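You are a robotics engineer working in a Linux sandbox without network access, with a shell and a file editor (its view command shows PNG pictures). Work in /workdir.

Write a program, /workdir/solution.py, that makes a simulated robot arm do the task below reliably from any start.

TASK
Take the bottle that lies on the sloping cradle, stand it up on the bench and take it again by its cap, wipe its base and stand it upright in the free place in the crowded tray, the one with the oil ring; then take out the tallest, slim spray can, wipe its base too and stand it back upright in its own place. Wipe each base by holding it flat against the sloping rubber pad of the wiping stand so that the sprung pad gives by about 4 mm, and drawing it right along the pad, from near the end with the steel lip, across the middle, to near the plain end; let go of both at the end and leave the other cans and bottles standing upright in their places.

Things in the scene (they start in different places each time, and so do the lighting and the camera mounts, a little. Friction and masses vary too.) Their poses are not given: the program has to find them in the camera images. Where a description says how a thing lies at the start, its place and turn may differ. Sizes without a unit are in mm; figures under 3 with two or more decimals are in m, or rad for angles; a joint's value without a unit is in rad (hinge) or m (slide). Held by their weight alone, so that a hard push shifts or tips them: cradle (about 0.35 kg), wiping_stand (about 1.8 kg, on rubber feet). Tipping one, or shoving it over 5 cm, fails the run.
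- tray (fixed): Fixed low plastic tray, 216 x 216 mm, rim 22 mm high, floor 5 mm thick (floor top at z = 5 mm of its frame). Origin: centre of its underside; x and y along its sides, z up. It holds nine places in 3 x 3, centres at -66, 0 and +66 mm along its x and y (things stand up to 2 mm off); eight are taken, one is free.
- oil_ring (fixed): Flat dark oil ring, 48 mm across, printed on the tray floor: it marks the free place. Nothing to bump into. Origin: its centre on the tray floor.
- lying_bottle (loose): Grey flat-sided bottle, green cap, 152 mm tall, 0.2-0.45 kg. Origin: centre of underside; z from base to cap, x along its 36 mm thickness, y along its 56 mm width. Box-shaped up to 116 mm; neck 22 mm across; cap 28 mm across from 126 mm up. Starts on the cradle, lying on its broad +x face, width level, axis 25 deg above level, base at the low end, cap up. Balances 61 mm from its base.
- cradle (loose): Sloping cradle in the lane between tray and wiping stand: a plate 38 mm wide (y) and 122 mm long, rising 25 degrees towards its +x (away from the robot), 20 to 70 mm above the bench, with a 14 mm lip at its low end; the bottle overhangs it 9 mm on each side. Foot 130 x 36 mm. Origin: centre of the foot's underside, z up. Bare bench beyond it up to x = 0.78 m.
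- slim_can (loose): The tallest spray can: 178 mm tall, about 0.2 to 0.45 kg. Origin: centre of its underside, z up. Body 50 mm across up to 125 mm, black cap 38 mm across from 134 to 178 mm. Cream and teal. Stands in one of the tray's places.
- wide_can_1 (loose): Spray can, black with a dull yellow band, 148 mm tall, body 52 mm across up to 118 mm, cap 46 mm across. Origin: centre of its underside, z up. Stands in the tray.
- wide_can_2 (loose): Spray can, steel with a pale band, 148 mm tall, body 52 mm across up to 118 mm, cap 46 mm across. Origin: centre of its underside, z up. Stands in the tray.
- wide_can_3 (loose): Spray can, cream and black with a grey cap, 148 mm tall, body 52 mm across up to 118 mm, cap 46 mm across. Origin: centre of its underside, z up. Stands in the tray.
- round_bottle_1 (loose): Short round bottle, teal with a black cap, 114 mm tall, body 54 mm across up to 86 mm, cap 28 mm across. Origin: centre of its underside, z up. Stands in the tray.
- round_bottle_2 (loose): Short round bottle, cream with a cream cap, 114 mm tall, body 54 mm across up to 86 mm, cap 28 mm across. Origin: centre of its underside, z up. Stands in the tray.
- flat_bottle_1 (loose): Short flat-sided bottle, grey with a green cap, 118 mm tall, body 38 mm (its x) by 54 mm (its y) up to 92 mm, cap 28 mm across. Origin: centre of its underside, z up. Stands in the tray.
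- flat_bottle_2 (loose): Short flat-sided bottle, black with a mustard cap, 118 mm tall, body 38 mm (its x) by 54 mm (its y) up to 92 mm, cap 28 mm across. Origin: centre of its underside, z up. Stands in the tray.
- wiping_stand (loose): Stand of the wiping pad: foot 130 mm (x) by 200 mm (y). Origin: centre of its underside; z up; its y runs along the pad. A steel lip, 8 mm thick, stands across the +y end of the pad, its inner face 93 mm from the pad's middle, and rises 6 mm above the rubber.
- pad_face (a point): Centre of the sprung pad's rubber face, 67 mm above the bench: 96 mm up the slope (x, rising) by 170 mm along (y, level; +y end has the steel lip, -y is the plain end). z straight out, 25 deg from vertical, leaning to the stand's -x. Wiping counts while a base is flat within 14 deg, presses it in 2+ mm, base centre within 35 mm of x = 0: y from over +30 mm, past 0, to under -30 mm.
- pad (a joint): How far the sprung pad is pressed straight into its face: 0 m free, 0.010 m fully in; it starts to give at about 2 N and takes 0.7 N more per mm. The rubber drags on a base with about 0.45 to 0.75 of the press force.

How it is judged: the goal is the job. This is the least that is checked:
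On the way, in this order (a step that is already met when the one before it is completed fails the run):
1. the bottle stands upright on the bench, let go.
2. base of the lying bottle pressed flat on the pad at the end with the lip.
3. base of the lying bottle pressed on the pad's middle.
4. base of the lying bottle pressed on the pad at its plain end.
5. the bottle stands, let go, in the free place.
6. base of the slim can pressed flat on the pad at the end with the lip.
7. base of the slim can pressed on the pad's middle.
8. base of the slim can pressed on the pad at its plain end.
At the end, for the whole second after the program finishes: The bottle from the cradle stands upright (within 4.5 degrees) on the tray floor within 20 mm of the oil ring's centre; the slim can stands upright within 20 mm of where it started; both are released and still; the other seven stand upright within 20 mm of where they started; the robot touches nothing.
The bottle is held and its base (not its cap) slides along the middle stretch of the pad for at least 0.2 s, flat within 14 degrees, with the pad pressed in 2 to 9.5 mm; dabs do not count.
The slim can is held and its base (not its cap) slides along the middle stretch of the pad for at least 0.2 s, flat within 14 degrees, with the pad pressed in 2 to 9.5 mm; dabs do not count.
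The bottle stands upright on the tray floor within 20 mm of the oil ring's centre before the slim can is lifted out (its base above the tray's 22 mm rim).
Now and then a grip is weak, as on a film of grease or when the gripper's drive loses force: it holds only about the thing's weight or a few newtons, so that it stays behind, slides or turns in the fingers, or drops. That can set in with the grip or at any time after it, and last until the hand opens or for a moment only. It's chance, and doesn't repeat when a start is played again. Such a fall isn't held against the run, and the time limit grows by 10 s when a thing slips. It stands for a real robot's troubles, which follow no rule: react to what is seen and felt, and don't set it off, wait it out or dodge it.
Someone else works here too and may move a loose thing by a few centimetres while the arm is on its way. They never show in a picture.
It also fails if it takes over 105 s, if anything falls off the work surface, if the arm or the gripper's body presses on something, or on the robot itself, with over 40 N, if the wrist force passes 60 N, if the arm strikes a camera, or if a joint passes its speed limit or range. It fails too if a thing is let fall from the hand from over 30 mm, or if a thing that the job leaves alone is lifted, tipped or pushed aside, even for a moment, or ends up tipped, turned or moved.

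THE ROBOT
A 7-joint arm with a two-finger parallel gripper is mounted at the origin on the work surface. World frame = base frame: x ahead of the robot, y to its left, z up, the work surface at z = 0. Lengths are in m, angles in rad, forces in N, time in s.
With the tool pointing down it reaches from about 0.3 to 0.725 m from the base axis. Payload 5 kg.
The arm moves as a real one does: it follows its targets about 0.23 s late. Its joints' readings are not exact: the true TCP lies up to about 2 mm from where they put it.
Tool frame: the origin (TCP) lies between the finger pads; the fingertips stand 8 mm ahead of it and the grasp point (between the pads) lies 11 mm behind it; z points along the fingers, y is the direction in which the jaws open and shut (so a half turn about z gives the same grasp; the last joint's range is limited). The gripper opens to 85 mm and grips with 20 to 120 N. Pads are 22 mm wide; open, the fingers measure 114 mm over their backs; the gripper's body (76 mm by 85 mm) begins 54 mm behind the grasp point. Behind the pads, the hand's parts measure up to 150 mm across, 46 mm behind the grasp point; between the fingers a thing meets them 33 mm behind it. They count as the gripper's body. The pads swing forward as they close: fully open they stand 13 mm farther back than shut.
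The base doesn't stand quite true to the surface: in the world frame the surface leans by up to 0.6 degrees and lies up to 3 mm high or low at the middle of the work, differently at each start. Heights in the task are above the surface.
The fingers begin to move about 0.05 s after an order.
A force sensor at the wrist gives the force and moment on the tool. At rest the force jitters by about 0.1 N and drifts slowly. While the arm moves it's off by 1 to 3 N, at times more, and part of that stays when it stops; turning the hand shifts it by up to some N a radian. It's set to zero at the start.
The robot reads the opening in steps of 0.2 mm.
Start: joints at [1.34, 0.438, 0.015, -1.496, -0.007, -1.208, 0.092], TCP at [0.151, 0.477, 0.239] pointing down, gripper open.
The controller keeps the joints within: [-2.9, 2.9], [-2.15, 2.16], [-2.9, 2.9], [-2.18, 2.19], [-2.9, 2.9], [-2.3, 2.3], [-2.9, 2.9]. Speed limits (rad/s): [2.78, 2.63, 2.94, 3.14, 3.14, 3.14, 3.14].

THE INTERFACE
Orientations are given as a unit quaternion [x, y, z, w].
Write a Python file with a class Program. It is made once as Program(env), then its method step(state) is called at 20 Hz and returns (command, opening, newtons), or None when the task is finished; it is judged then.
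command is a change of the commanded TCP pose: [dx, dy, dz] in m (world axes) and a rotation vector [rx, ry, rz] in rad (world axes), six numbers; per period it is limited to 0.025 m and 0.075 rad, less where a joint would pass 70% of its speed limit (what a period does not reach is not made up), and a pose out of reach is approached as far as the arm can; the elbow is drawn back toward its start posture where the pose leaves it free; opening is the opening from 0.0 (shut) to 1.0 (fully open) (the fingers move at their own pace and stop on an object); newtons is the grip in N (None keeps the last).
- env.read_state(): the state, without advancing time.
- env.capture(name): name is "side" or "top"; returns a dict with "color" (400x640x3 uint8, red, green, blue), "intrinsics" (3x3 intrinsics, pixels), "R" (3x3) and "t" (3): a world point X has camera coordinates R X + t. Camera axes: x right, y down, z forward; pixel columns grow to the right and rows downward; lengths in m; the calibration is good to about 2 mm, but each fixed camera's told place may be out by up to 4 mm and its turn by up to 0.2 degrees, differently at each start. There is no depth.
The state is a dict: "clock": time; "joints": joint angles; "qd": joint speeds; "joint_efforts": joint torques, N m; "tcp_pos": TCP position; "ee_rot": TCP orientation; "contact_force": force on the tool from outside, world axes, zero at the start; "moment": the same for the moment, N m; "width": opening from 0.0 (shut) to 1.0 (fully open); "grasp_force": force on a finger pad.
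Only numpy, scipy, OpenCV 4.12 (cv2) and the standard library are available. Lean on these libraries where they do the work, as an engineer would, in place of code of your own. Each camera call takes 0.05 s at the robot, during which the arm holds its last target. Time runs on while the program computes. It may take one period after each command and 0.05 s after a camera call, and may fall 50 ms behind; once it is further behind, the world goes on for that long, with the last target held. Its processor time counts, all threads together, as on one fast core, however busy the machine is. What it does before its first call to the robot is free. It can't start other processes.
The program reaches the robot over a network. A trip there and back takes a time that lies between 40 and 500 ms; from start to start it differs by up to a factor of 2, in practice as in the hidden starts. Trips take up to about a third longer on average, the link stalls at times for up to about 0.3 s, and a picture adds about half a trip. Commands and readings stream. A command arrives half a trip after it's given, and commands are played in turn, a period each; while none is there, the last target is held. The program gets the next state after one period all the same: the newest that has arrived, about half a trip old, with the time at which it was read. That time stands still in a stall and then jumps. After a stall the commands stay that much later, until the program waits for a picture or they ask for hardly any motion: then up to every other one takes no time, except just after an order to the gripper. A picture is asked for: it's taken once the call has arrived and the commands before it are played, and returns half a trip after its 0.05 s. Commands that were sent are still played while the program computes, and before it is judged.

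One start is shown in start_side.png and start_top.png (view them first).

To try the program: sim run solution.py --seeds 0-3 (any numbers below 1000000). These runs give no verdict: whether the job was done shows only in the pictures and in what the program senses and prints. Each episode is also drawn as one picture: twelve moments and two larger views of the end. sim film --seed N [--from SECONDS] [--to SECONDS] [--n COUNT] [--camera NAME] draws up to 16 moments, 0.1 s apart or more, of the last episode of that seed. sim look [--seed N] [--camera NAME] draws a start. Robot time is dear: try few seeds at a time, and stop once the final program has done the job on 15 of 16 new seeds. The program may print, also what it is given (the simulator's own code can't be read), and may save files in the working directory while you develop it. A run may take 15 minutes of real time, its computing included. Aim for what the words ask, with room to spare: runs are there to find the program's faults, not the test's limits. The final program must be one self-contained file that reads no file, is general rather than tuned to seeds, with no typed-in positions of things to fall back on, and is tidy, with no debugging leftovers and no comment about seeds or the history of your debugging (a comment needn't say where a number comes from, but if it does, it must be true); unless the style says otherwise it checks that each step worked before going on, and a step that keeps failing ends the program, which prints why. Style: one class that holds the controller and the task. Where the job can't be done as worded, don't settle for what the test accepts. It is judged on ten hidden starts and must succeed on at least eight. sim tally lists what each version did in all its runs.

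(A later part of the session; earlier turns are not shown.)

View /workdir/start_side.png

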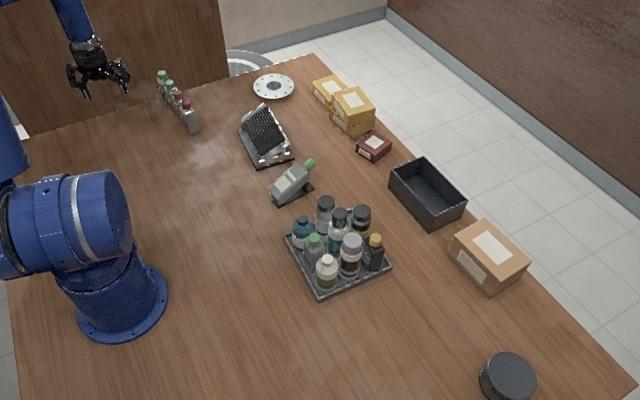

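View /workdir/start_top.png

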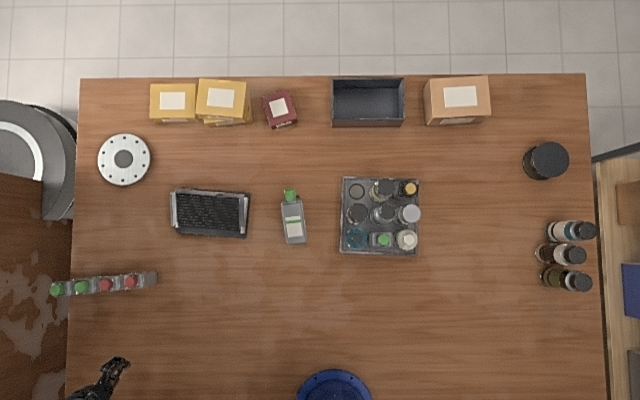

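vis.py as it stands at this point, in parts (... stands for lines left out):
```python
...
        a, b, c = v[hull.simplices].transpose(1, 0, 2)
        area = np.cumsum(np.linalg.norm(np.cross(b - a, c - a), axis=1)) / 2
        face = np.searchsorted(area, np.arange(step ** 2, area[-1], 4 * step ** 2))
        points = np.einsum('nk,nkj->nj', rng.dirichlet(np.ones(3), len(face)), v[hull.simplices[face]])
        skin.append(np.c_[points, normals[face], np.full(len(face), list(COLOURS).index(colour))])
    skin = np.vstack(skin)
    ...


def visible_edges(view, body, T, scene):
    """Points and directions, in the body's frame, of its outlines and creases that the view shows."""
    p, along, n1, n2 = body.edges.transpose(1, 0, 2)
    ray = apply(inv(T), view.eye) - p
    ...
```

```bash
cd /workdir; cat > solution.py <<'E'
"""Stand a bottle up, wipe its base and a spray can's base, and stand both in a crowded tray.

Things are found by fitting their shapes to both cameras' pictures and are looked at again
just before each contact. The bench, the pad and the tray floor are then found by touch.
The task is a generator that yields one command per period; a step that fails raises
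RuntimeError, after which the thing is set down or looked for, and taken again.
"""
import itertools
from types import SimpleNamespace

import cv2
import numpy as np
from scipy.ndimage import convolve1d
from scipy.optimize import linear_sum_assignment
from scipy.spatial import ConvexHull
from scipy.spatial.transform import Rotation, Slerp

MM = 1e-3
DT = 0.05
X, Y, Z = np.eye(3)
SLOPE = np.radians(25)          # of both the cradle and the pad
FULL_OPENING = 0.085
GRIP = 80.0                     # N
PAD_PRELOAD, PAD_RATE = 2.0, 700.0      # N, N/m
PAD_DEPTH = 0.0043
STROKE = 0.052                  # the base's centre runs from +STROKE to -STROKE along the pad
ATTEMPTS = 5


# ---------------------------------------------------------------- poses (4x4)

def pose(p=(0, 0, 0), rotvec=(0, 0, 0)):
    T = np.eye(4)
    T[:3, :3] = cv2.Rodrigues(np.asarray(rotvec, float))[0]
    T[:3, 3] = p
    return T


def shifted(T, d):
    return pose(d) @ T


def turned(T, rotvec, about=None):
    """T turned in world axes about a point, by default its own origin."""
    about = T[:3, 3] if about is None else about
    return pose(about, rotvec) @ pose(-about) @ T


def inv(T):
    return np.linalg.inv(T)


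def apply(T, points):
    return points @ T[:3, :3].T + T[:3, 3]


def difference(A, B):
    """The shift and the rotation vector, in world axes, that take A to B."""
    return np.r_[B[:3, 3] - A[:3, 3], Rotation.from_matrix(B[:3, :3] @ A[:3, :3].T).as_rotvec()]


def distance(A, B):
    return np.linalg.norm(B[:3, 3] - A[:3, 3])


def tilt(T):
    return np.arccos(np.clip(T[2, 2], -1, 1))


def heading(v):
    return np.arctan2(v[1], v[0])


def between(A, B, step=0.012, turn=0.05):
    """Evenly spaced poses after A, up to and including B."""
    d = difference(A, B)
    n = int(max(np.linalg.norm(d[:3]) / step, np.linalg.norm(d[3:]) / turn)) + 1
    return [shifted(turned(A, d[3:] * k / n), d[:3] * k / n) for k in range(1, n + 1)]


def grid(x0, x1, y0, y1, step):
    return np.mgrid[x0:x1:step, y0:y1:step, 0:1].reshape(3, -1).T


# ------------------------------------- shapes: lists of convex parts, given in mm

# Log brightness relative to the bench, red-blue and green-magenta; then the spread of each.
COLOURS = {
    'wood': (0.0, 0.42, -0.04, 0.3, 0.13, 0.03),
    'black': (-0.58, 0.06, 0.0, 0.3, 0.08, 0.03),
    'tray': (-0.3, 0.06, 0.0, 0.25, 0.07, 0.03),
    'grey': (-0.05, 0.05, 0.0, 0.27, 0.07, 0.03),
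    'steel': (-0.12, 0.06, 0.0, 0.35, 0.08, 0.03),
    'pale': (0.24, 0.02, 0.0, 0.2, 0.06, 0.03),
    'cream': (0.25, 0.09, 0.015, 0.25, 0.06, 0.03),
    'oil': (-0.22, 0.12, 0.012, 0.22, 0.04, 0.02),
    'olive': (-0.4, 0.25, 0.06, 0.28, 0.12, 0.04),
    'green': (0.05, 0.09, 0.22, 0.3, 0.1, 0.08),
    'teal': (-0.42, -0.18, 0.06, 0.28, 0.13, 0.04),
    'yellow': (0.22, 0.42, 0.06, 0.25, 0.1, 0.03),
}


def box(colour, sx, sy, z0, z1, x=0, y=0, frame=np.eye(4)):
    corners = itertools.product((x - sx / 2, x + sx / 2), (y - sy / 2, y + sy / 2), (z0, z1))
    return colour, apply(frame, MM * np.array(list(corners)))


def drum(colour, across, z0, z1, top=None):
    a = np.linspace(0, 2 * np.pi, 20, endpoint=False)
    rings = [np.c_[d / 2 * np.cos(a), d / 2 * np.sin(a), np.full(20, z)]
             for d, z in ((across, z0), (top or across, z1))]
    return colour, MM * np.vstack(rings)


def shape(*parts, step=0.004):
    """A body of convex parts, with points sampled on its edges and on its outer surface.

    An edge point holds its place, its direction and the normals of its two faces;
    a skin point holds its place, its normal and the index of its colour.
    """
    hulls = [ConvexHull(v) for _, v in parts]
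    planes = [np.unique(h.equations.round(6), axis=0) for h in hulls]
    edges, skin = [], []
    rng = np.random.default_rng(0)
    for (colour, v), hull in zip(parts, hulls):
        normals = hull.equations[:, :3]
        for f, corners in enumerate(hull.simplices):
            for k, g in enumerate(hull.neighbors[f]):
                if f < g and normals[f] @ normals[g] < 0.999:
                    a, b = v[np.delete(corners, k)]
                    length = np.linalg.norm(b - a)
                    n = round(length / step)
                    edges += [(a + (b - a) * (i + 0.5) / n, (b - a) / length, normals[f], normals[g])
                              for i in range(n)]
        a, b, c = v[hull.simplices].transpose(1, 0, 2)
        area = np.cumsum(np.linalg.norm(np.cross(b - a, c - a), axis=1)) / 2
        face = np.searchsorted(area, np.arange(step ** 2, area[-1], 4 * step ** 2))
        points = np.einsum('nk,nkj->nj', rng.dirichlet(np.ones(3), len(face)), v[hull.simplices[face]])
        skin.append(np.c_[points, normals[face], np.full(len(face), list(COLOURS).index(colour))])
    skin = np.vstack(skin)
    above = skin[:, :3] + 1e-4 * skin[:, 3:6]
    skin = skin[np.all([(above @ e[:, :3].T + e[:, 3]).max(1) > 0 for e in planes], axis=0)]
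    corners = np.vstack([v for _, v in parts])
    low, high = corners.min(0), corners.max(0)
    return SimpleNamespace(parts=parts, planes=planes, edges=np.array(edges), skin=skin, corners=corners,
                           points=np.vstack([corners, skin[::3, :3]]), low=low, high=high)


def hand_shape(opening):
    """The gripper in the tool frame: fingers, their links and the body."""
    half = opening / 2
    tip = 8 - 57 + np.sqrt(57 ** 2 - (half - 5) ** 2)
    knuckle = min(half + 45, 75)
    return shape(*[box('black', 22, 14.5, tip - 38, tip, y=s * (half + 7.25)) for s in (-1, 1)],
                 *[box('black', 38, knuckle - half, -85, tip - 38, y=s * (half + knuckle) / 2) for s in (-1, 1)],
                 box('black', 76, 85, -170, -65), step=0.007)


def clearance(points, scene, enough=0.04):
    """Lower bound of the distance from the points to the (shape, pose) pairs of the scene."""
    least = enough
    for body, T in scene:
        local = apply(inv(T), points)
        local = local[((local > body.low - enough) & (local < body.high + enough)).all(1)]
        for e in body.planes if len(local) else ():
            least = min(least, (local @ e[:, :3].T + e[:, 3]).max(1).min())
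    return least


PAD = pose((0, 0, 0.067), -SLOPE * Y)                       # the pad's face in the stand's frame
ON_CRADLE = pose((-0.062, 0, 0.038), (np.pi / 2 - SLOPE) * Y)   # the bottle in the cradle's frame
DOWN = pose(rotvec=np.pi * X)                               # the tool pointing down, jaws along y
PLACES = [pose((x, y, 0.005)) for x in (-0.066, 0, 0.066) for y in (-0.066, 0, 0.066)]

BOTTLE = shape(box('grey', 35, 55, 0, 115), box('cream', 36, 41, 19, 60), box('green', 36, 41, 60, 68),
               box('cream', 36, 41, 68, 79), drum('grey', 22, 115, 126), drum('green', 28, 126, 152))
CAN = shape(drum('steel', 50, 0, 18), drum('teal', 50, 18, 88), drum('cream', 50, 88, 112),
            drum('steel', 50, 112, 125), drum('steel', 50, 125, 134, 36), drum('black', 38, 134, 178))
RING = shape(drum('black', 48, -1, 0), drum('oil', 41, 0, 0.1))
OTHERS = (
    shape(drum('black', 52, 0, 27), drum('olive', 52, 27, 80), drum('black', 52, 80, 118),
          drum('steel', 52, 118, 126, 44), drum('black', 46, 126, 148)),
    shape(drum('steel', 52, 0, 27), drum('grey', 52, 27, 75), drum('steel', 52, 75, 118),
          drum('steel', 52, 118, 126, 44), drum('black', 46, 126, 148)),
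    shape(drum('steel', 52, 0, 27), drum('black', 52, 27, 82), drum('cream', 52, 82, 118),
          drum('steel', 52, 118, 126, 44), drum('pale', 46, 126, 148)),
    shape(drum('cream', 54, 0, 57), drum('teal', 54, 57, 86), drum('teal', 54, 86, 100, 26),
          drum('black', 28, 100, 114)),
    shape(drum('olive', 54, 0, 57), drum('cream', 54, 57, 86), drum('cream', 54, 86, 100, 26),
          drum('cream', 28, 100, 114)),
    shape(box('grey', 38, 54, 0, 92), drum('green', 28, 100, 118)),
    shape(box('black', 38, 54, 0, 92), drum('yellow', 28, 100, 118)))
TRAY = shape(box('tray', 208, 208, 0, 5), *[box('tray', 4, 216, 0, 22, x=s) for s in (-106, 106)],
             *[box('tray', 216, 4, 0, 22, y=s) for s in (-106, 106)], step=0.008)
FULL_TRAY = shape(box('steel', 216, 216, 0, 22), step=0.008)
STAND = shape(box('black', 130, 200, 0, 8), box('steel', 108, 186, -22, -16, frame=PAD),
              box('black', 96, 170, -16, 0, frame=PAD), box('steel', 96, 8, -16, 6, y=97, frame=PAD), step=0.006)
CRADLE = shape(box('black', 130, 36, 0, 5), box('black', 12, 16, 5, 55, x=35),
               box('black', 5, 38, 0, 122, x=20.5, frame=ON_CRADLE),
               box('black', 19, 38, -4, 0, x=13.5, frame=ON_CRADLE), step=0.008)
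BEYOND_BARE_BENCH = shape(box('wood', 200, 1400, 0, 130, x=880), step=0.05)
HANDS = {mm: hand_shape(mm) for mm in range(25, 90, 5)}
FLANGE = shape(drum('steel', 217, 0, 8), drum('steel', 170, 8, 200))    # the robot's foot
FLANGE.edges = FLANGE.edges[np.linalg.norm(FLANGE.edges[:, 0, :2], axis=1) > 0.1]


# ----------------------------------------- the arm (lengths fitted to its readings)

AXES = np.array([Z, Y, Z, -Y, Z, -Y, Z])
LINKS = np.array([(0, 0.0998, 0.331), (0, 0, 0.4201), (0, -0.0827, 0), (0, 0, 0.3407),
                  (0, -0.0598, 0), (0, 0, 0.3508), (0, 0, 0)])
JOINT_RANGE = np.array([2.9, 2.15, 2.9, 2.18, 2.9, 2.3, 2.9])
JOINT_SPEED = np.array([2.78, 2.63, 2.94, 3.14, 3.14, 3.14, 3.14])
WRIST_NEAR, WRIST_FAR = 0.385, 0.735        # comfortable distances from shoulder to wrist
ARM = ((1, shape(drum('steel', 260, -100, 520), step=0.05)),        # (joint, envelope of what it carries)
       (3, shape(drum('steel', 210, -90, 410), step=0.05)),
       (5, shape(drum('steel', 80, 0, 190), step=0.02)))


def kinematics(q):
    """The tool's pose, its Jacobian and the joints' frames."""
    T, frames = np.eye(4), []
    for axis, link, value in zip(AXES, LINKS, q):
        T = T @ pose(rotvec=axis * value)
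        frames.append(T.copy())
        T[:3, 3] += T[:3, :3] @ link
    frames = np.array(frames)
    axes = np.einsum('nij,nj->ni', frames[:, :3, :3], AXES)
    return T * (-1, -1, 1, 1), np.c_[np.cross(axes, T[:3, 3] - frames[:, :3, 3]), axes].T, frames


def follow(q, path, rest):
    """The joints along a dense path, with the elbow drawn towards rest; None if the arm can't follow it."""
    joints = [q]
    for T in path:
        for _ in range(6):
            here, J, _ = kinematics(q)
            error = difference(here, T)
            if np.abs(error).max() < 0.002:
                break
            inverse = J.T @ np.linalg.inv(J @ J.T + 1e-4 * np.eye(6))
            q = q + inverse @ error + 0.015 * (np.eye(7) - inverse @ J) @ (rest - q)
        else:
            return None
        if (np.abs(q) > JOINT_RANGE - 0.02).any():
            return None
        joints.append(q)
    return np.array(joints)


def wrist_distance(T):
    return np.linalg.norm(T[:3, 3] - LINKS[5, 2] * T[:3, 2] - LINKS[0, 2] * Z)


def within_reach(T, ahead):
    """T, leaned about the point that far ahead of the tool by just enough to suit the wrist."""
    pivot = T[:3, 3] + ahead * T[:3, 2]
    wrist = T[:3, 3] - LINKS[5, 2] * T[:3, 2]
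    outwards = np.cross(Z, wrist) / np.linalg.norm(wrist[:2])
    for _ in range(40):
        reach = wrist_distance(T)
        if WRIST_NEAR <= reach <= WRIST_FAR:
            break
        T = turned(T, outwards * (0.003 if reach < WRIST_NEAR else -0.003), pivot)
    return T


# --------------------------------------------------------------------- vision

OFFSETS = np.arange(-6, 6.1, 0.25)          # pixels across an edge
ON_BENCH = (0.02, 0.02, 0.0005, 0.001, 0.001, 0.2)      # freedom of a fit: shift, then turn
ANY_WAY = (0.01, 0.01, 0.01, 0.2, 0.2, 0.2)
NO_SHIFT = np.zeros((1, 3))


def project(view, points):
    q = apply(view.T, points)
    return (q @ view.K[:2].T) / np.maximum(q[..., 2:], 0.05)


def sample(image, uv):
    uv = uv.astype(np.float32)
    return cv2.remap(image, uv[..., 0], uv[..., 1], cv2.INTER_LINEAR, borderMode=cv2.BORDER_REPLICATE)


def corrected(view, correction):
    T = correction @ view.T
    return SimpleNamespace(**{**vars(view), 'T': T, 'eye': inv(T)[:3, 3]})


def make_view(shot, correction):
    """A picture with its camera; match tells, per colour and pixel, how much likelier it is than bare bench."""
    T = np.eye(4)
    T[:3, :3], T[:3, 3] = shot['R'], shot['t']
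    mix = np.array([[0.3, 0.59, 0.11], [1, 0, -1], [-0.5, 1, -0.5]], np.float32)
    image = cv2.GaussianBlur(cv2.transform(shot['color'].astype(np.float32), mix), (0, 0), 0.6)
    view = corrected(SimpleNamespace(K=shot['intrinsics'], T=T, image=image), correction)
    bench = sample(image, project(view, grid(0.25, 0.75, -0.4, 0.4, 0.02))[None])[0]
    level, red = map(float, np.median(bench[bench[:, 1] > np.percentile(bench[:, 1], 35), :2], axis=0))
    light, a, b = image.reshape(-1, 3).T
    light = light + 0.1 * level
    channels = np.array([np.log(light / (1.1 * level)), a / light, b / light])
    table = np.array(list(COLOURS.values()), np.float32)
    table[0, 1] = red / (1.1 * level) - 0.02
    mean, weight = table[:, :3], table[:, 3:] ** -2 / 12
    cost = np.c_[weight, -2 * weight * mean] @ np.r_[channels ** 2, channels]
    cost += (weight * mean ** 2).sum(1, keepdims=True)
    np.minimum(cost, 1, out=cost)
    view.match = np.subtract(cost[0].copy(), cost, out=cost).reshape(-1, *image.shape[:2])
    return view


def outline(view, points, origin=0):
    """The points' convex outline in the picture, in eighths of a pixel."""
    return cv2.convexHull((8 * (project(view, points) - origin)).astype(np.int32))


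def masked(view, scene):
    """The view with no colour evidence where the bodies of the scene are."""
    free = np.ones(view.image.shape[:2], np.float32)
    for body, T in scene:
        for _, corners in body.parts:
            cv2.fillConvexPoly(free, outline(view, apply(T, corners)), 0, shift=3)
    return SimpleNamespace(**{**vars(view), 'free': free})


def hidden(eye, points, scene):
    """Which of the points the bodies of the scene hide from the eye."""
    out = np.zeros(len(points), bool)
    for body, T in scene:
        local, ray = apply(inv(T), points), (eye - points) @ T[:3, :3] + 1e-12
        a, b = (body.low - local) / ray, (body.high - local) / ray
        near = np.flatnonzero(~out & (np.minimum(a, b).max(1).clip(0) < np.maximum(a, b).min(1)))
        for e in body.planes if len(near) else ():
            height, rate = e[:, :3] @ local[near].T + e[:, 3:] + 0.0006, e[:, :3] @ ray[near].T
            t = -height / rate
            out[near] |= np.where(rate < 0, t, 0).max(0).clip(0) < np.where(rate > 0, t, 1).min(0)
    return out


def visible_edges(view, body, T, scene):
    """Points and directions, in the body's frame, of its outlines and creases that the view shows."""
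    p, along, n1, n2 = body.edges.transpose(1, 0, 2)
    ray = apply(inv(T), view.eye) - p
    front1, front2 = (n1 * ray).sum(1) > 0, (n2 * ray).sum(1) > 0
    keep = (front1 ^ front2) | (front1 & front2 & ((n1 * n2).sum(1) < 0.7))
    p, along = p[keep], along[keep]
    uv = project(view, apply(T, p))
    keep = (uv > 4).all(1) & (uv < np.array(view.image.shape[1::-1]) - 5).all(1)
    keep &= ~hidden(view.eye, apply(T, p), [(body, T), *scene])
    return p[keep], along[keep]


def edge_profiles(view, T, p, along):
    """Image positions and normals of edge points, and the edge strength (0 to 1) at OFFSETS from them."""
    uv = project(view, apply(T, p))
    tangent = project(view, apply(T, p + MM * along)) - uv
    normal = tangent[:, ::-1] * (1, -1) / (np.linalg.norm(tangent, axis=1, keepdims=True) + 1e-9)
    wider = np.arange(OFFSETS[0] - 0.5, OFFSETS[-1] + 0.6, 0.25)
    line = sample(view.image, uv[:, None] + wider[:, None] * normal[:, None])
    level = line[..., 0].mean(1, keepdims=True) + 15
    contrast = (line[:, 4:] - line[:, :-4]) ** 2 @ np.float32([1, 2.25, 4]) / level ** 2
    return uv, normal, contrast / (contrast + 0.17 ** 2)


def fit_edges(views, bodies, place, spread, scene, widths):
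    """Fit parameters x, with the prior 0 +- spread, so that the bodies' edges lie on the pictures' edges.

    place(x) gives the poses of the bodies and the corrections of the views. Edges are sought
    within ever smaller widths (pixels). Returns x and the mean strength of the edges it lands on.
    """
    spread = np.asarray(spread, float)
    x = np.zeros(len(spread))

    def placed(x):
        poses, corrections = place(x * spread)
        return poses, [corrected(v, C) for v, C in zip(views, corrections)]

    for width in widths:
        poses, cams = placed(x)
        whole = [*zip(bodies, poses), *scene]
        groups = [(i, j, *visible_edges(cam, body, poses[j], whole[:j] + whole[j + 1:]))
                  for i, cam in enumerate(cams) for j, body in enumerate(bodies)]
        groups = [g for g in groups if len(g[2])]
        if not groups:
            return x * spread, 0.0
        uv, normal, strength = map(np.concatenate, zip(*[edge_profiles(cams[i], poses[j], p, a)
                                                         for i, j, p, a in groups]))
        J = np.empty((len(uv), len(x)))
        for k, step in enumerate(0.01 * np.eye(len(x))):
            poses, cams = placed(x + step)
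            moved = np.concatenate([project(cams[i], apply(poses[j], p)) for i, j, p, _ in groups])
            J[:, k] = ((moved - uv) * normal).sum(1) / 0.01
        dx, peaks = np.zeros(len(x)), strength ** 3
        for _ in range(10):
            window = np.exp(-0.5 * np.float32((OFFSETS - (J @ dx).clip(-6, 6)[:, None]) / width).clip(-6, 6) ** 2)
            total = (peaks * window).sum(1) + 1e-9
            target = (peaks * window) @ OFFSETS / total
            weight = total / (total + 0.1 * window.sum(1))
            dx = np.linalg.solve(J.T @ (weight[:, None] * J) + np.eye(len(x)), J.T @ (weight * target) - x)
        x = x + dx
    found = strength[np.arange(len(J)), np.abs(OFFSETS - (J @ dx)[:, None]).argmin(1)]
    return x * spread, found.sum() / (len(found) + 10)


def refine(views, body, T, scene, spread, frame=None, widths=(1.8, 1.2, 0.8)):
    """Pose and edge score of one body, free by spread along and about the axes of frame."""
    frame = pose(T[:3, 3]) if frame is None else frame
    inside = inv(frame) @ T

    def place(x):
        return [frame @ pose(x[:3], x[3:]) @ inside], [np.eye(4)] * len(views)
    x, score = fit_edges(views, [body], place, spread, scene, widths)
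    return place(x)[0][0], score


def colour_scores(views, body, T, shifts):
    """How well the body's colours match the masked views, with its pose T moved by each of the shifts."""
    score = np.zeros(len(shifts))
    for view in views:
        points, normals = apply(T, body.skin[:, :3]), body.skin[:, 3:6] @ T[:3, :3].T
        ray = view.eye - T[:3, 3] - shifts.mean(0)
        facing = np.float32(normals @ ray / np.linalg.norm(ray))
        keep = np.flatnonzero(facing > 0.15)
        keep = keep[::1 + len(keep) // 130]
        P = view.K @ view.T[:3]
        u, v, w = (np.float32(P[:, :3] @ shifts.T)[:, :, None]
                   + np.float32(P[:, :3] @ points[keep].T + P[:, 3:])[:, None])
        rows, cols = view.free.shape
        pixel = np.int32(v / w + 0.5).clip(0, rows - 1) * cols + np.int32(u / w + 0.5).clip(0, cols - 1)
        match = view.match.take(pixel + np.int32(body.skin[keep, 6]) * rows * cols) * view.free.take(pixel)
        score += match @ facing[keep] / facing[keep].sum()
    return score / len(views)


def rough_poses(views, body, poses, shifts, count):
    """The few best of poses x shifts by colour, at most one for each of the poses."""
    scores = np.array([colour_scores(views, body, T, shifts) for T in poses])
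    return [shifted(poses[i], shifts[scores[i].argmax()]) for i in np.argsort(-scores.max(1))[:count]]


def best_fit(views, body, guesses, scene, spread, frame=None):
    """The best of the guesses after refining each: its pose, edge score and colour score."""
    fits = [refine(views, body, T, scene, spread, frame) for T in guesses]
    fits = [(T, edge, colour_scores(views, body, T, NO_SHIFT)[0]) for T, edge in fits]
    return max(fits, key=lambda fit: fit[1] + fit[2])


def tray_contents(views, tray):
    """The poses of (RING, CAN, *OTHERS): the layout of the tray that paints most like the views."""
    things, names = (RING, CAN, *OTHERS), list(COLOURS)
    spots = [tray @ P for P in PLACES]
    layers = []
    for view in views:
        around = project(view, apply(tray, box('tray', 216, 216, 0, 180)[1]))
        low, high = around.min(0).astype(int).clip(0), around.max(0).astype(int)
        match = view.match[:, low[1]:high[1], low[0]:high[0]].copy()
        empty = cv2.fillConvexPoly(np.zeros(match.shape[1:], np.int32),
                                   outline(view, apply(tray, TRAY.corners), low), names.index('tray'), shift=3)
        polygons = [[[(outline(view, apply(T, v), low), names.index(c)) for c, v in thing.parts]
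                     for T in spots] for thing in things]
        layers.append((match, empty, polygons, [np.linalg.norm(T[:2, 3] - view.eye[:2]) for T in spots]))

    def likeness(layout):
        total = 0
        for match, empty, polygons, away in layers:
            labels = empty.copy()
            for i in sorted(layout, key=lambda i: (i > 0, -away[layout[i]])):
                for polygon, colour in polygons[i][layout[i]]:
                    cv2.fillConvexPoly(labels, polygon, colour, shift=3)
            total += match.take(labels.ravel() * labels.size + np.arange(labels.size)).sum()
        return total

    alone = [[likeness({i: j}) for j in range(9)] for i in range(9)]
    layout = dict(enumerate(linear_sum_assignment(alone, maximize=True)[1]))
    while True:
        swaps = [{**layout, i: layout[j], j: layout[i]} for i, j in itertools.combinations(range(9), 2)]
        best = max([layout, *swaps], key=likeness)
        if best is layout:
            return [spots[layout[i]] for i in range(9)]
        layout = best


def adjust(views, bodies, poses):
    """Fit the cameras' errors, the bench and the things on it together, anchored on the robot's foot.

    The first three bodies are free on the bench; the rest move with the first.
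    Returns the corrections of the views, the bench's pose and the bodies' poses.
    """
    middle = pose(np.mean([T[:3, 3] for T in poses[:3]], axis=0) * (1, 1, 0))

    def place(x):
        corrections = [pose(x[k:k + 3], x[k + 3:k + 6]) for k in (0, 6)]
        bench = middle @ pose(x[12] * Z, (x[13], x[14], 0)) @ inv(middle)
        moves = [bench @ pose(T[:3, 3] + (dx, dy, 0), turn * Z) @ pose(-T[:3, 3])
                 for T, (dx, dy, turn) in zip(poses, x[15:].reshape(3, 3))]
        moves += moves[:1] * (len(poses) - 3)
        return [M @ T for M, T in zip(moves, poses)] + [np.eye(4)], corrections, bench

    spread = 0.3 * np.array([0.002] * 12 + [0.002, 0.005, 0.005] + [0.02, 0.02, 0.1] * 3)
    x, _ = fit_edges(views, [*bodies, FLANGE], lambda x: place(x)[:2], spread, [], (2.0, 0.9))
    poses, corrections, bench = place(x)
    return corrections, bench, poses[:-1]


class Program:
    def __init__(self, env):
        self.env = env
        self.state = None
        self.rest = None                # the start posture
        self.target = None              # the commanded tool pose
        self.opening = FULL_OPENING
        self.held = None                # the item in the hand
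        self.corrections = [np.eye(4), np.eye(4)]
        self.bench = self.tray = self.stand = self.cradle = None
        self.others = []
        # pose: where it is when not held; grip: its pose in the tool frame when held;
        # depth: how far below its top the tool point goes when it is taken by the cap.
        self.bottle = SimpleNamespace(name='bottle', body=BOTTLE, height=0.152, cap=0.028, depth=0.018,
                                      sides=(0.056, 0.036), pose=None, home=None, grip=None, wiped=False)
        self.can = SimpleNamespace(name='slim can', body=CAN, height=0.178, cap=0.038, depth=0.025,
                                   sides=(0.050,), pose=None, home=None, grip=None, wiped=False)
        self.grip_width = 0.0
        self.commands = self.task()

    def step(self, state):
        self.state = state
        return next(self.commands, None)

    # ------------------------------------------------------------------ task

    def task(self):
        self.rest, self.target = np.array(self.state['joints']), self.tool
        try:
            self.survey()
            for item in (self.bottle, self.can):
                yield from self.see_through(item)
        except RuntimeError as trouble:
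            print(f'Stopped: {trouble}')

    def see_through(self, item):
        """Do one item's job, going on from wherever the item is after a step has failed."""
        for attempt in range(ATTEMPTS):
            try:
                if attempt:
                    yield from self.recover(item)
                    if item.wiped and self.is_home(item):
                        return
                if tilt(item.pose) > np.radians(20):
                    yield from self.stand_up(item)
                yield from self.take_by_cap(item)
                if not item.wiped:
                    yield from self.wipe(item)
                yield from self.put_in_tray(item)
                return
            except RuntimeError as trouble:
                print(f'{self.state["clock"]:.1f} s, {item.name}: {trouble}')
        raise RuntimeError(f'the {item.name} failed {ATTEMPTS} times')

    def stand_up(self, item):
        """Take a lying item across its body and stand it on the bench."""
        for _ in range(4):
            grasp, width = self.plan_body_grasp(item)
            self.opening = min(width + 0.03, FULL_OPENING)
            yield from self.travel(grasp @ pose(-0.065 * Z))
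            if not self.has_moved(item):
                break
        else:
            raise RuntimeError('it does not lie still')
        grasp, width = self.plan_body_grasp(item)
        yield from self.take(item, grasp, width)
        yield from self.put_on_bench(item)

    def take_by_cap(self, item):
        for _ in range(4):
            grasp, opening = self.plan_cap_grasp(item)
            self.opening = opening
            yield from self.travel(within_reach(grasp @ pose(-(item.depth + 0.04) * Z), 0))
            if not self.has_moved(item):
                break
        else:
            raise RuntimeError('it does not stand still')
        grasp, _ = self.plan_cap_grasp(item)
        item.pose = self.facing_tool(item, grasp)
        yield from self.take(item, grasp, item.cap)

    def take(self, item, grasp, width):
        """Close in on the grasp, grip, lift a little and check that the item came along."""
        yield from self.move([within_reach(grasp @ pose(-(item.depth + 0.02) * Z), 0)], speed=0.1)
        yield from self.move([grasp], speed=0.08, guard=8)
        yield from self.settle()
        empty = yield from self.mean_force()
        yield from self.set_fingers(0)
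        if abs(self.width - width) > 0.005:
            raise RuntimeError(f'the fingers closed to {self.width / MM:.0f} mm, not {width / MM:.0f} mm')
        self.held, self.grip_width = item, self.width
        item.grip = inv(self.tool) @ item.pose
        item.grip[1, 3] -= apply(item.grip, apply(inv(item.pose), self.tool[:3, 3]) * Z)[1]
        yield from self.move([shifted(self.target, 0.015 * Z)], speed=0.08)
        yield from self.settle(0.003)
        weight = (empty - (yield from self.mean_force()))[2]
        self.note('weight', weight, self.width, self.state['grasp_force'])
        if weight < 1.0:
            yield from self.move([grasp], speed=0.05, guard=8)
            yield from self.let_go(item)
            raise RuntimeError('it stayed behind in a weak grip')

    def put_on_bench(self, item):
        spot = self.plan_spot(item)
        yield from self.travel(shifted(spot, 0.03 * Z) @ inv(item.grip))
        self.check_grip(item, self.look())
        yield from self.set_down(item, spot)

    def wipe(self, item):
        """Press the base on the pad near the lip and draw it to the plain end."""
        for _ in range(4):
            yield from self.travel(self.on_pad(item, STROKE, 0.03))
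            views = self.look()
            before = self.stand
            self.stand = self.track(views, STAND, before, 'wiping stand')
            self.check_grip(item, views)
            self.require_sound_grip(item)
            if distance(before, self.stand) > 0.008:
                continue
            item.wiped = yield from self.stroke(item)
            yield from self.move([shifted(self.target, 0.03 * (self.stand @ PAD)[:3, 2])], speed=0.15)
            if item.wiped:
                return
        raise RuntimeError('the base would not stay pressed on the pad')

    def stroke(self, item):
        """One wipe, from just above the pad; tells whether the pad stayed pressed all the way."""
        _, along, normal = (self.stand @ PAD)[:3, :3].T
        yield from self.move([self.on_pad(item, STROKE, 0.007)], speed=0.06, guard=10)
        yield from self.settle()
        free = yield from self.mean_force()
        yield from self.feel(-normal, free, PAD_PRELOAD + 0.4, 0.035, 0.012)
        for _ in range(4):
            yield from self.settle(0.0007)
            press = ((yield from self.mean_force()) - free) @ normal
            short = PAD_DEPTH - (press - PAD_PRELOAD) / PAD_RATE
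            self.note('press', press, short)
            if abs(short) < 0.0007:
                break
            yield from self.move([shifted(self.target, -normal * np.clip(short, -0.004, 0.004))])
        else:
            return False
        presses = []
        for _ in self.sweep(shifted(self.target, -2 * STROKE * along)):
            yield _
            presses.append((self.force - free) @ normal)
        presses = np.convolve(presses, np.ones(6) / 6, 'valid')
        self.note('stroke', presses.min(), presses.mean(), presses.max())
        return PAD_PRELOAD + 0.0015 * PAD_RATE < presses.min() and presses.max() < PAD_PRELOAD + 0.0095 * PAD_RATE

    def sweep(self, end):
        yield from self.move([end], speed=0.055, guard=15)
        yield from self.settle(0.003)

    def put_in_tray(self, item):
        spot = self.plan_tray_spot(item)
        tops = [apply(T, body.corners)[:, 2].max() for body, T in self.scene(item)
                if distance(T, spot) < 0.11]
        above = shifted(spot, (max(tops) + 0.018 - spot[2, 3]) * Z)
        yield from self.travel(within_reach(above @ inv(item.grip), item.grip[2, 3]))
        self.check_grip(item, self.look())
        self.require_sound_grip(item)
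        yield from self.move([within_reach(above @ inv(item.grip), item.grip[2, 3])], speed=0.05)
        yield from self.settle()
        yield from self.set_down(item, spot)
        yield from self.move([within_reach(shifted(self.target, 0.04 * Z), 0)])
        yield from self.settle(0.003)
        views = self.look()
        scene = self.scene(item) + self.arm()
        item.pose, edge = refine(views, item.body, item.pose, scene, (0.004, 0.004, 0.001, 0.01, 0.01, 0.01))
        self.note('home', edge, difference(item.home, item.pose), difference(spot, item.pose))
        if edge < 0.2 or not self.is_home(item):
            raise RuntimeError('it is not seen standing in its place')

    def set_down(self, item, spot):
        """Lower the held item straight down on to the spot, by touch; let go and back away."""
        near = shifted(spot, 0.006 * Z) @ inv(item.grip)
        yield from self.move([near], speed=0.12, guard=7, lean=True)
        yield from self.settle()
        free = yield from self.mean_force()
        yield from self.feel(-Z, free, 1.5, 0.02, 0.008)
        self.target_to(self.tool)
        yield from self.move([self.tool])
        self.note('touch', difference(spot, self.tool @ item.grip))
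        yield from self.let_go(item)

    def let_go(self, item):
        """Open and back away along the fingers."""
        yield from self.settle()
        item.pose, self.held = self.tool @ item.grip, None
        roomy = self.room_for_hand(self.target, FULL_OPENING, item) > 0.012
        yield from self.set_fingers(min(self.grip_width + (0.03 if roomy else 0.012), FULL_OPENING))
        yield from self.move([self.target @ pose(-(item.depth + 0.03) * Z)], speed=0.15, lean=True)

    def recover(self, item):
        """Get back to an empty hand and a known pose of the item."""
        yield from self.pause(0.4)
        if distance(self.tool, self.target) > 0.001:
            yield from self.move([self.tool])
        if self.held:
            yield from self.travel(shifted(self.plan_spot(item), 0.06 * Z) @ inv(item.grip))
            self.check_grip(item, self.look())
            yield from self.put_on_bench(item)
            return
        yield from self.set_fingers(max(self.width + 0.012, item.cap + 0.012))
        yield from self.move([self.target @ pose(-0.04 * Z)], speed=0.15, lean=True)
        yield from self.settle(0.003)
        if not self.is_still_there(item):
            yield from self.travel(pose((0.25, 0.4, 0.26), 0.5 * Z) @ DOWN)
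            yield from self.find(item)

    def is_home(self, item):
        return distance(item.pose, item.home) < 0.014 and tilt(item.pose) < np.radians(4)

    def require_sound_grip(self, item):
        """The item must hang straight and deep enough in the fingers to be wiped and put in the tray."""
        top = apply(item.grip, item.height * Z)
        if tilt(DOWN @ item.grip) > np.radians(7) or -top[2] < item.depth - 0.012:
            raise RuntimeError('it has shifted in the fingers')

    # -------------------------------------------------------------- planning

    def scene(self, leave_out=None):
        """The (shape, pose) pairs of all that is on the bench, but for one item."""
        things = [(TRAY, self.tray), (STAND, self.stand), (CRADLE, self.cradle), *self.others]
        return things + [(item.body, item.pose) for item in (self.bottle, self.can)
                         if item is not leave_out and item is not self.held]

    def obstacles(self, leave_out=None):
        return self.scene(leave_out) + [(BEYOND_BARE_BENCH, np.eye(4))]

    @staticmethod
    def hand(opening):
        return HANDS[int(np.clip(5 * np.ceil(opening / MM / 5 - 0.1), 25, 85))]

    def room_for_hand(self, T, opening, item):
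        """Clearance between the hand at T and the bench and all on it but the item."""
        points = apply(T, np.vstack([self.hand(opening).points, ARM[2][1].points - LINKS[5]]))
        return min(clearance(points, self.obstacles(item)), apply(inv(self.bench), points)[:, 2].min() + 0.008)

    def plan_body_grasp(self, item):
        """A grasp across the lying item, slanted towards its base so that the hand ends high: pose, width."""
        options = []
        axis = item.pose[:3, 2]
        if len(item.sides) == 1:
            across = np.cross(Z, axis) / np.linalg.norm(np.cross(Z, axis))
            jaws, width, thickness = across, item.sides[0], item.sides[0]
        elif abs(item.pose[2, 1]) < abs(item.pose[2, 0]):
            jaws, (width, thickness) = item.pose[:3, 1], item.sides
        else:
            jaws, (thickness, width) = item.pose[:3, 0], item.sides
        up = np.cross(axis, jaws) * np.sign(np.cross(axis, jaws)[2])
        for slant, height, sign in itertools.product(np.radians([50, 60, 70, 80]), (0.075, 0.09, 0.06), (1, -1)):
            z = -axis * np.cos(slant) - up * np.sin(slant)
            offset = max(thickness / 2 + 0.019 * np.cos(slant) - 0.030 * np.sin(slant), 0)
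            T = pose(item.pose[:3, 3] + height * axis + offset * up + 0.011 * z)
            T[:3, :3] = np.c_[np.cross(sign * jaws, z), sign * jaws, z]
            if WRIST_NEAR - 0.01 < wrist_distance(T) < WRIST_FAR + 0.01:
                awkward = abs(height - 0.075) * 20 + slant + 0.05 * np.linalg.norm(difference(self.target, T)[3:])
                options.append((awkward + 0.3 * (T[:2, 1] @ np.cross(Z, T[:3, 3])[:2] > 0), T))
        options.sort(key=lambda option: option[0])
        opening = min(width + 0.03, FULL_OPENING)
        for margin in (0.008, 0.0):
            for _, T in options:
                hover = T @ pose(-0.065 * Z)
                if (min(self.room_for_hand(P, opening, item) for P in (T, hover)) > margin
                        and self.route(hover, then=T)):
                    return T, width
        raise RuntimeError('there is no way to take it where it lies')

    def plan_cap_grasp(self, item):
        """A grasp along the standing item's axis with room for the fingers: pose, opening."""
        turns = np.radians(np.arange(0, 360, 15 if len(item.sides) == 1 else 180))
        options = []
        for turn in turns:
            T = item.pose @ pose((item.height - item.depth) * Z, turn * Z) @ DOWN
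            twist = abs(np.angle(np.exp(1j * (heading(T[:3, 0]) - heading(T[:3, 3]) / 2))))
            if twist < 1.65:
                room = min(self.room_for_hand(T, item.cap + 0.02, item), 0.012)
                options.append((room - 0.002 * twist, T))
        _, T = max(options, key=lambda option: option[0])
        return T, item.cap + (0.04 if self.room_for_hand(T, item.cap + 0.04, item) > 0.015 else 0.02)

    @staticmethod
    def facing_tool(item, grasp):
        """The item's pose, turned about its axis (by one of its symmetries) so that its x is the tool's x."""
        return item.pose @ pose(rotvec=heading(item.pose[:3, :3].T @ grasp[:3, 0]) * Z)

    def plan_spot(self, item):
        """A free upright pose on the bench for the held item, where it can be seen and taken again."""
        now = self.target @ item.grip
        obstacles = self.obstacles(item)
        options = []
        for p in grid(0.34, 0.72, -0.36, 0.36, 0.02):
            reach = np.linalg.norm(p)
            if 0.38 < reach < 0.71:
                options.append((np.linalg.norm((p - now[:3, 3])[:2]) + 2 * max(reach - 0.67, 0), p))
        options.sort(key=lambda option: option[0])
        upright = turned(now, np.cross(now[:3, 2], Z) * tilt(now) / max(np.sin(tilt(now)), 1e-6))
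        turns = np.radians([0, 20, -20, 45, -45, 70, -70, 100, -100, 135, -135, 180])
        options = sorted(((cost + 0.25 * abs(turn), p, turn) for cost, p in options for turn in turns),
                         key=lambda option: option[0])
        taken, routes = {}, 0
        for _, p, turn in options:
            spot = self.bench @ pose(p, (heading(upright[:3, 0]) + turn) * Z)
            T = spot @ inv(item.grip)
            if not WRIST_NEAR + 0.01 < wrist_distance(T) < WRIST_FAR:
                continue
            if tuple(p) not in taken:
                axis = p + np.outer(np.linspace(0.01, item.height, 6), Z)
                taken[tuple(p)] = (clearance(axis, obstacles, 0.07) < 0.055
                                   or hidden(self.side_eye, axis[2:], obstacles).any())
            if taken[tuple(p)] or self.room_for_hand(T, FULL_OPENING, item) < 0.01:
                continue
            if self.route(shifted(T, 0.03 * Z), then=T):
                return spot
            routes += 1
            if routes > 15:
                break
        raise RuntimeError('there is no free place on the bench to stand it')

    def plan_tray_spot(self, item):
        """The item's place in the tray, with the turn and slight shift that keep it clearest of its neighbours."""
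        now = self.target @ item.grip
        turns = np.radians(np.arange(0, 360, 15 if len(item.sides) == 1 else 90))
        scene = [(body, T) for body, T in self.scene(item) if body is TRAY or distance(T, item.home) < 0.11]
        wall = item.body.points[item.body.points[:, 2] > 0.001] + 0.012 * Z
        options = []
        for turn in turns:
            spot = item.home @ pose(rotvec=turn * Z)
            twist = np.linalg.norm(difference(now, spot)[3:])
            if twist < 1.9:
                room = min(self.room_for_hand(spot @ inv(item.grip), item.cap + 0.012, item),
                           clearance(apply(spot, wall), scene), 0.012)
                options.append((room - 0.002 * twist, spot))
        return max(options, key=lambda option: option[0])[1]

    def on_pad(self, item, y, above):
        """The tool pose that holds the base flat over the pad; higher up its slope if the arm is cramped."""
        for x in (0, 0.005, 0.01, 0.015, 0.02):
            ends = [self.stand @ PAD @ pose((x, end, 0)) @ inv(item.grip) for end in (STROKE, -STROKE)]
            tight = min(ends, key=wrist_distance)
            if wrist_distance(tight) > WRIST_NEAR:
                break
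        lean = difference(tight, within_reach(tight, item.grip[2, 3]))[3:]
        return turned(self.stand @ PAD @ pose((x, y, above)), lean) @ inv(item.grip)

    def dense(self, start, corners, lean):
        """Closely spaced poses through the corners; with lean, kept within the arm's reach."""
        path = [T for A, B in zip([start, *corners], corners) for T in between(A, B)]
        if lean:
            ahead = self.held.grip[2, 3] if self.held else 0
            path = [within_reach(T, ahead) if wrist_distance(T) > WRIST_FAR else T for T in path[:-1]] + path[-1:]
        return path

    def route(self, goal, then=None):
        """Corners of the lowest clear way up, across and down to the goal that the arm can follow, or None."""
        start = self.target
        opening = self.grip_width if self.held else max(self.opening, self.width)
        points = self.hand(opening).points
        if self.held:
            points = np.vstack([points, apply(self.held.grip, self.held.body.points)])
        obstacles = self.obstacles()

        def room(path):
            swept = np.vstack([apply(T, points) for T in path])
            return min(clearance(swept, obstacles, 0.025), swept[:, 2].min())

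        wanted = min(0.022, room([goal]) - 0.004)
        half = shifted(start, (goal - start)[:3, 3] / 2)[:3, 3]
        half[:2] *= max(1, 0.45 / np.linalg.norm(half[:2]))
        lowest = min(start[2, 3], goal[2, 3])
        for detour in (False, True):
            for height in np.arange(lowest, 0.4, 0.02):
                up, over = (shifted(T, max(height - T[2, 3], 0) * Z) for T in (start, goal))
                middle = [pose((*half[:2], height), heading(half) * Z) @ DOWN] if detour else []
                if room([up]) < wanted or room(self.dense(up, [*middle, over], True)[::2]) < wanted:
                    continue
                corners = [up, *middle, over, goal]
                path = self.dense(start, corners + ([] if then is None else [then]), True)
                if follow(self.state['joints'], path[1::2] + path[-1:], self.rest) is not None:
                    return corners
                break
        return None

    # ------------------------------------------------------------ perception

    def look(self):
        shots = [self.env.capture(name) for name in ('top', 'side')]
        self.state = self.env.read_state()
        return [make_view(shot, correction) for shot, correction in zip(shots, self.corrections)]

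    def arm(self):
        """The (shape, pose) pairs of the robot, for what it hides from the cameras."""
        _, _, frames = kinematics(self.state['joints'])
        return [(body, frames[joint]) for joint, body in ARM] + [(self.hand(self.width), self.tool)]

    def survey(self):
        """Find everything on the bench, and the errors of the cameras."""
        views = self.look()
        yaws = [pose(rotvec=a * Z) for a in np.radians(np.arange(-28, 29, 7))]
        area = grid(0.36, 0.72, -0.45, 0.45, 0.012)

        def locate(body, guess, scene, name):
            clear = [masked(view, scene) for view in views]
            guesses = rough_poses(clear[:1], body, [T @ guess for T in yaws], area, 2)
            guesses = rough_poses(clear, body, guesses, grid(-0.012, 0.013, -0.012, 0.013, 0.004), 2)
            T, edge, colour = best_fit(clear, body, guesses, scene, ON_BENCH)
            self.note(name, edge, colour)
            if edge < 0.2:
                raise RuntimeError(f'the {name} is not to be seen')
            return T

        top = [masked(views[0], [])]
        guess, = rough_poses(top, FULL_TRAY, yaws, area, 1)
        tray, _ = refine(top, TRAY, guess, [], ON_BENCH, widths=(3, 2, 1.2))
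        contents = list(zip((RING, CAN, *OTHERS), tray_contents(views, tray)))
        stand = locate(STAND, np.eye(4), [(TRAY, tray), *contents], 'wiping stand')
        bottle = locate(BOTTLE, ON_CRADLE, [(TRAY, tray), (STAND, stand), *contents], 'bottle')
        bodies, poses = zip((TRAY, tray), (STAND, stand), (BOTTLE, bottle), *contents)
        self.corrections, self.bench, poses = adjust(views, bodies, poses)
        self.tray, self.stand, self.bottle.pose, self.bottle.home, self.can.pose = poses[:5]
        self.others = list(zip(OTHERS, poses[5:]))
        self.cradle = self.bottle.pose @ inv(ON_CRADLE)
        views = [corrected(view, correction) for view, correction in zip(views, self.corrections)]
        self.side_eye = views[1].eye
        self.can.home = self.can.pose

    def track(self, views, body, T, name):
        """The pose of a body last seen at T, which may since have been moved on the bench."""
        scene = [thing for thing in self.scene() if thing[0] is not body] + self.arm()
        if self.held:
            scene.append((self.held.body, self.tool @ self.held.grip))
        scene = [thing for thing in scene if thing[0] is not CRADLE]
        views = [masked(view, scene) for view in views]
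        turns = [turned(T, a * Z) for a in np.radians(np.arange(-24, 25, 8))]
        guesses = rough_poses(views, body, turns, grid(-0.07, 0.071, -0.07, 0.071, 0.005), 2)
        same = best_fit(views, body, [T], scene, ON_BENCH)
        other = best_fit(views, body, guesses, scene, ON_BENCH)
        found, edge, colour = other if sum(other[1:]) > sum(same[1:]) + 0.03 else same
        self.note('track', name, same[1:], other[1:], difference(T, same[0]), difference(T, other[0]))
        if edge < 0.2:
            raise RuntimeError(f'the {name} is not where it was')
        return found

    def has_moved(self, item):
        """Look at the item again, update its pose and tell whether the approach must be planned anew."""
        before, views = item.pose, self.look()
        if self.is_home(item):
            item.pose, edge = refine(views, item.body, before, self.scene(item) + self.arm(),
                                     (0.0005, 0.0005, 1e-4, 1e-4, 1e-4, 1e-4), widths=(1.2, 0.8))
            self.note('in tray', edge, difference(before, item.pose))
            if edge < 0.2:
                raise RuntimeError('it is not where it was')
        else:
            item.pose = self.track(views, item.body, before, item.name)
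            if item is self.bottle and distance(before, self.cradle @ ON_CRADLE) < 0.005:
                self.cradle = item.pose @ inv(ON_CRADLE)
        return np.linalg.norm(apply(item.pose - before, item.height * Z)) > 0.012

    def is_still_there(self, item):
        scene = self.scene(item) + self.arm()
        T, edge, colour = best_fit([masked(view, self.arm()) for view in self.look()], item.body, [item.pose], scene, ON_BENCH)
        self.note('still', edge, colour, difference(item.pose, T))
        return False

    def check_grip(self, item, views):
        """Measure how the held item sits in the fingers: it can slide along the pads and turn between them."""
        tool = self.tool
        scene = self.scene(item) + self.arm()
        views = [masked(view, self.arm()) for view in views]
        pads = tool @ pose(-0.011 * Z)
        turns = [turned(tool @ item.grip, a * tool[:3, 1], pads[:3, 3]) for a in np.radians(np.arange(-60, 61, 6))]
        slides = np.mgrid[-0.012:0.013:0.004, 0:1, -0.012:0.025:0.004].reshape(3, -1).T @ tool[:3, :3].T
        freedom = (0.002, 0.0005, 0.002, 0.002, 0.03, 0.002)
        same = best_fit(views, item.body, [tool @ item.grip], scene, freedom, pads)
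        other = best_fit(views, item.body, rough_poses(views, item.body, turns, slides, 2), scene, freedom, pads)
        found, edge, colour = other if sum(other[1:]) > sum(same[1:]) + 0.05 else same
        self.note('grip', same[1:], other[1:], difference(item.grip, inv(tool) @ same[0]), difference(item.grip, inv(tool) @ other[0]))
        if edge > 0.2:
            item.grip = inv(tool) @ found

    def find(self, item):
        """Look all over the bench for an item that has been dropped, and wait for it to come to rest."""
        last = None
        for _ in range(5):
            views = self.look()
            scene = self.scene(item) + self.arm()
            views = [masked(view, [thing for thing in scene if thing[0] is not TRAY]) for view in views]
            lying = [pose(side / 2 * Z, np.pi / 2 * Y) @ pose((0, 0, -item.height / 2), turn * Z)
                     for side, turn in zip(item.sides[::-1], (0, np.pi / 2))]
            poses = [pose(rotvec=a * Z) @ T for a in np.radians(np.arange(0, 360, 15)) for T in lying]
            poses += [pose(rotvec=a * Z) for a in np.radians(np.arange(0, 180, 30))]
            area = grid(0.15, 0.8, -0.55, 0.55, 0.008)
            area = area[[not i for i in hidden(Z * 100, area + 0.001 * Z, [(TRAY, self.tray)])]]
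            blob = colour_scores(views[:1], PATCH, np.eye(4), area)
            area = area[np.argsort(-blob)[:400]]
            guesses = [self.bench @ T for T in rough_poses(views, item.body, poses, area, 4)]
            T, edge, colour = best_fit(views, item.body, guesses + [item.pose, item.home], scene, ANY_WAY)
            self.note('find', edge, colour, T)
            if edge > 0.25 and last is not None and distance(last, T) < 0.004:
                item.pose = T
                return
            last = T
            yield from self.pause(0.1)
        raise RuntimeError('it is not to be seen at rest anywhere')

    def note(self, *a):
        pass

    # ------------------------------------------------------------ controller

    @property
    def tool(self):
        return pose(self.state['tcp_pos'], Rotation.from_quat(self.state['ee_rot']).as_rotvec())

    @property
    def width(self):
        return self.state['width'] * FULL_OPENING

    @property
    def force(self):
        return np.asarray(self.state['contact_force'])

    def target_to(self, T):
        pass

    def command(self, T):
        """Spend one period sending the tool to T, then check that the item is still held."""
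        change, self.target = difference(self.target, T), T
        yield change, self.opening / FULL_OPENING, GRIP
        if self.held and self.width < self.grip_width - 0.005:
            self.held = None
            self.opening = self.width
            raise RuntimeError('it slipped out of the fingers')

    def pause(self, seconds):
        for _ in range(round(seconds / DT)):
            yield from self.command(self.target)

    def mean_force(self):
        readings = []
        for _ in range(5):
            yield from self.command(self.target)
            readings.append(self.force)
        return np.mean(readings, axis=0)

    def settle(self, tolerance=0.0012):
        """Wait for the arm to catch up with its target, and make up for motion the controller dropped."""
        for _ in range(3):
            start = self.state['clock']
            while self.state['clock'] < start + 1.3:
                yield from self.command(self.target)
                error = difference(self.tool, self.target)
                off = max(np.linalg.norm(error[:3]), 0.15 * np.linalg.norm(error[3:]))
                if off < tolerance and np.abs(self.state['qd']).max() < 0.04:
                    return
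            if off < 0.003:
                return
            self.note('resync', error)
            goal, self.target = self.target, self.tool
            yield from self.move([goal], speed=0.05, guard=10)
        raise RuntimeError('the arm does not reach its target')

    def move(self, corners, speed=0.3, guard=25, lean=False):
        """Stream a smooth motion through the corners; stop if the force changes by more than guard."""
        path = [self.target, *self.dense(self.target, corners, lean)]
        joints = follow(self.state['joints'], path[1:], self.rest)
        if joints is None:
            raise RuntimeError('the arm cannot make the move')
        steps = np.array([difference(A, B) for A, B in zip(path, path[1:])])
        spans = np.max([np.linalg.norm(steps[:, :3], axis=1) / speed, np.linalg.norm(steps[:, 3:], axis=1) / 0.9,
                        np.abs(np.diff(joints, axis=0) / JOINT_SPEED).max(1) / 0.45], axis=0)
        times = np.r_[0, np.cumsum(spans + 1e-6)]
        ramp = 5 if speed > 0.2 and times[-1] > 0.3 else 3
        ticks = np.clip(np.arange(-ramp + 1, times[-1] / DT + ramp) * DT, 0, times[-1])
        path = np.array(path)
        places = np.array([np.interp(ticks, times, path[:, k, 3]) for k in range(3)]).T
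        turns = Slerp(times, Rotation.from_matrix(path[:, :3, :3]))(ticks).as_matrix()
        window = np.hanning(2 * ramp + 1)
        places, turns = (convolve1d(a, window / window.sum(), axis=0, mode='nearest') for a in (places, turns))
        before = self.force
        for place, turn in zip(places, Rotation.from_matrix(turns).as_rotvec()):
            yield from self.command(pose(place, turn))
            if np.linalg.norm(self.force - before) > guard:
                yield from self.back_off()
                raise RuntimeError('the hand met something on its way')

    def back_off(self):
        """Take back the part of the motion that the arm has not yet made."""
        for T in between(self.target, self.tool, 0.02, 0.06):
            yield from self.command(T)

    def travel(self, goal):
        corners = self.route(goal)
        if corners is None:
            raise RuntimeError('there is no clear way for the arm')
        yield from self.move(corners, lean=True)
        yield from self.settle(0.002)

    def feel(self, direction, free, newtons, reach, speed):
        """Creep along direction until the tool is pushed back by newtons more than the free reading."""
        start = self.target
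        for _ in range(round(2 * reach / speed / DT)):
            if (free - self.force) @ direction > newtons:
                return
            if distance(start, self.target) > reach:
                break
            lead = (self.target - self.tool)[:3, 3] @ direction
            yield from self.command(shifted(self.target, direction * speed * DT * (lead < 0.6 * speed)))
        raise RuntimeError('it touched nothing where it should have')

    def set_fingers(self, opening):
        """Order an opening and wait until the fingers have reached it or stopped on something."""
        self.opening = min(opening, FULL_OPENING)
        widths, start = [], self.state['clock']
        while self.state['clock'] < start + 2:
            yield from self.command(self.target)
            widths.append(self.width)
            still = len(widths) > 3 and np.ptp(widths[-3:]) < 0.0005 and abs(widths[-1] - widths[0]) > 0.002
            if abs(self.width - self.opening) < 0.0015 or (opening == 0 and still and self.state['grasp_force'] > 0):
                return


PATCH = shape(box('steel', 24, 24, 0, 35))
E
cat > dbg_tail.py <<'E'


import pickle as _pk, os as _os, time as _tm, traceback as _tb
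_P=Program
class Program(_P):
    def __init__(s,env):
        s.log=[];s.shots=[];s.notes=[]
        class Env:
            def capture(_,n):
                r=env.capture(n); s.shots.append((n,r,s.state,len(s.log),s.snap())); return r
            def read_state(_): return env.read_state()
        super().__init__(Env())
    def snap(s):
        return dict(corr=s.corrections,tray=s.tray,stand=s.stand,cradle=s.cradle,bench=s.bench,others=[T for _,T in s.others],held=s.held and s.held.name,
          items=[{k:v for k,v in vars(i).items() if k!='body'} for i in (s.bottle,s.can)])
    def note(s,*a):
        def f(x):
            if isinstance(x,str): return x
            x=np.asarray(x,float)
            if x.shape==(6,): return '[%.1f %.1f %.1f mm %.1f %.1f %.1f d]'%(*x[:3]*1e3,*np.degrees(x[3:]))
            if x.shape==(4,4): return 'p%s z%s'%(x[:3,3].round(3),x[:3,2].round(2))
            return str(x.round(4 if abs(x).max()<.1 else 2))
        print('%.1f'%s.state['clock'],*map(f,a)); s.notes.append((len(s.log),a))
    def step(s,st):
        try: c=super().step(st)
        except Exception: print(_tb.format_exc()); c=None
        g=s.commands;names=[]
        while g is not None and hasattr(g,'gi_code'): names.append(g.gi_code.co_name); g=g.gi_yieldfrom
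        s.log.append((st,c,s.target,'/'.join(names[2:-1])))
        if c is None or (st['clock']>102 and len(s.log)%20==0):
            _os.makedirs('logs',exist_ok=True)
            if not hasattr(s,'fn'): s.fn='logs/r%d.pkl'%(int(_tm.time()*100)%10**7); print('LOG',s.fn,'bottle',s.shots and s.cradle is not None and s.cradle[:2,3].round(3))
            _pk.dump(dict(log=s.log,shots=s.shots,notes=s.notes,end=s.snap()),open(s.fn,'wb'))
        return c
E
cat > go.sh <<'E'
cat solution.py dbg_tail.py > dbg.py; sim run dbg.py --seeds $1
E
cat > t4.py <<'E'
from util import *
import time,solution
from solution import *
cv2.setNumThreads(1)
for d in load():
    class Env:
        def capture(s,n): return d[n]
        def read_state(s): return d['state']
    p=Program(Env()); p.state=d['state'];p.rest=p.state['joints'];p.target=p.tool
    o=[];p.note=lambda *a:o.append(np.round(a[1:],2))
    t=time.process_time();p.survey();t1=time.process_time()
    g,w=p.plan_body_grasp(p.bottle);t2=time.process_time()
    q=follow(p.rest,p.dense(p.target,p.route(g@pose(-.065*Z))+[g],True),p.rest)[-1]
    p.state=dict(p.state,joints=q);p.target=shifted(g,.015*Z);p.held=p.bottle;p.grip_width=w;p.bottle.grip=inv(g)@p.bottle.pose
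    t3=time.process_time();s=p.plan_spot(p.bottle);t4=time.process_time()
    print(np.round([t1-t,t2-t1,t4-t3],2),*o,p.cradle[:2,3].round(3),round(np.degrees(tilt(DOWN@g))),q.round(1),s[:2,3].round(2),round(np.degrees(heading(s[:3,1])-heading(p.bottle.pose[:3,1]))),[round(np.hypot(*i.home[:2,3]),3) for i in (p.bottle,p.can)])
E
export OPENBLAS_NUM_THREADS=1; python3 t4.py
```

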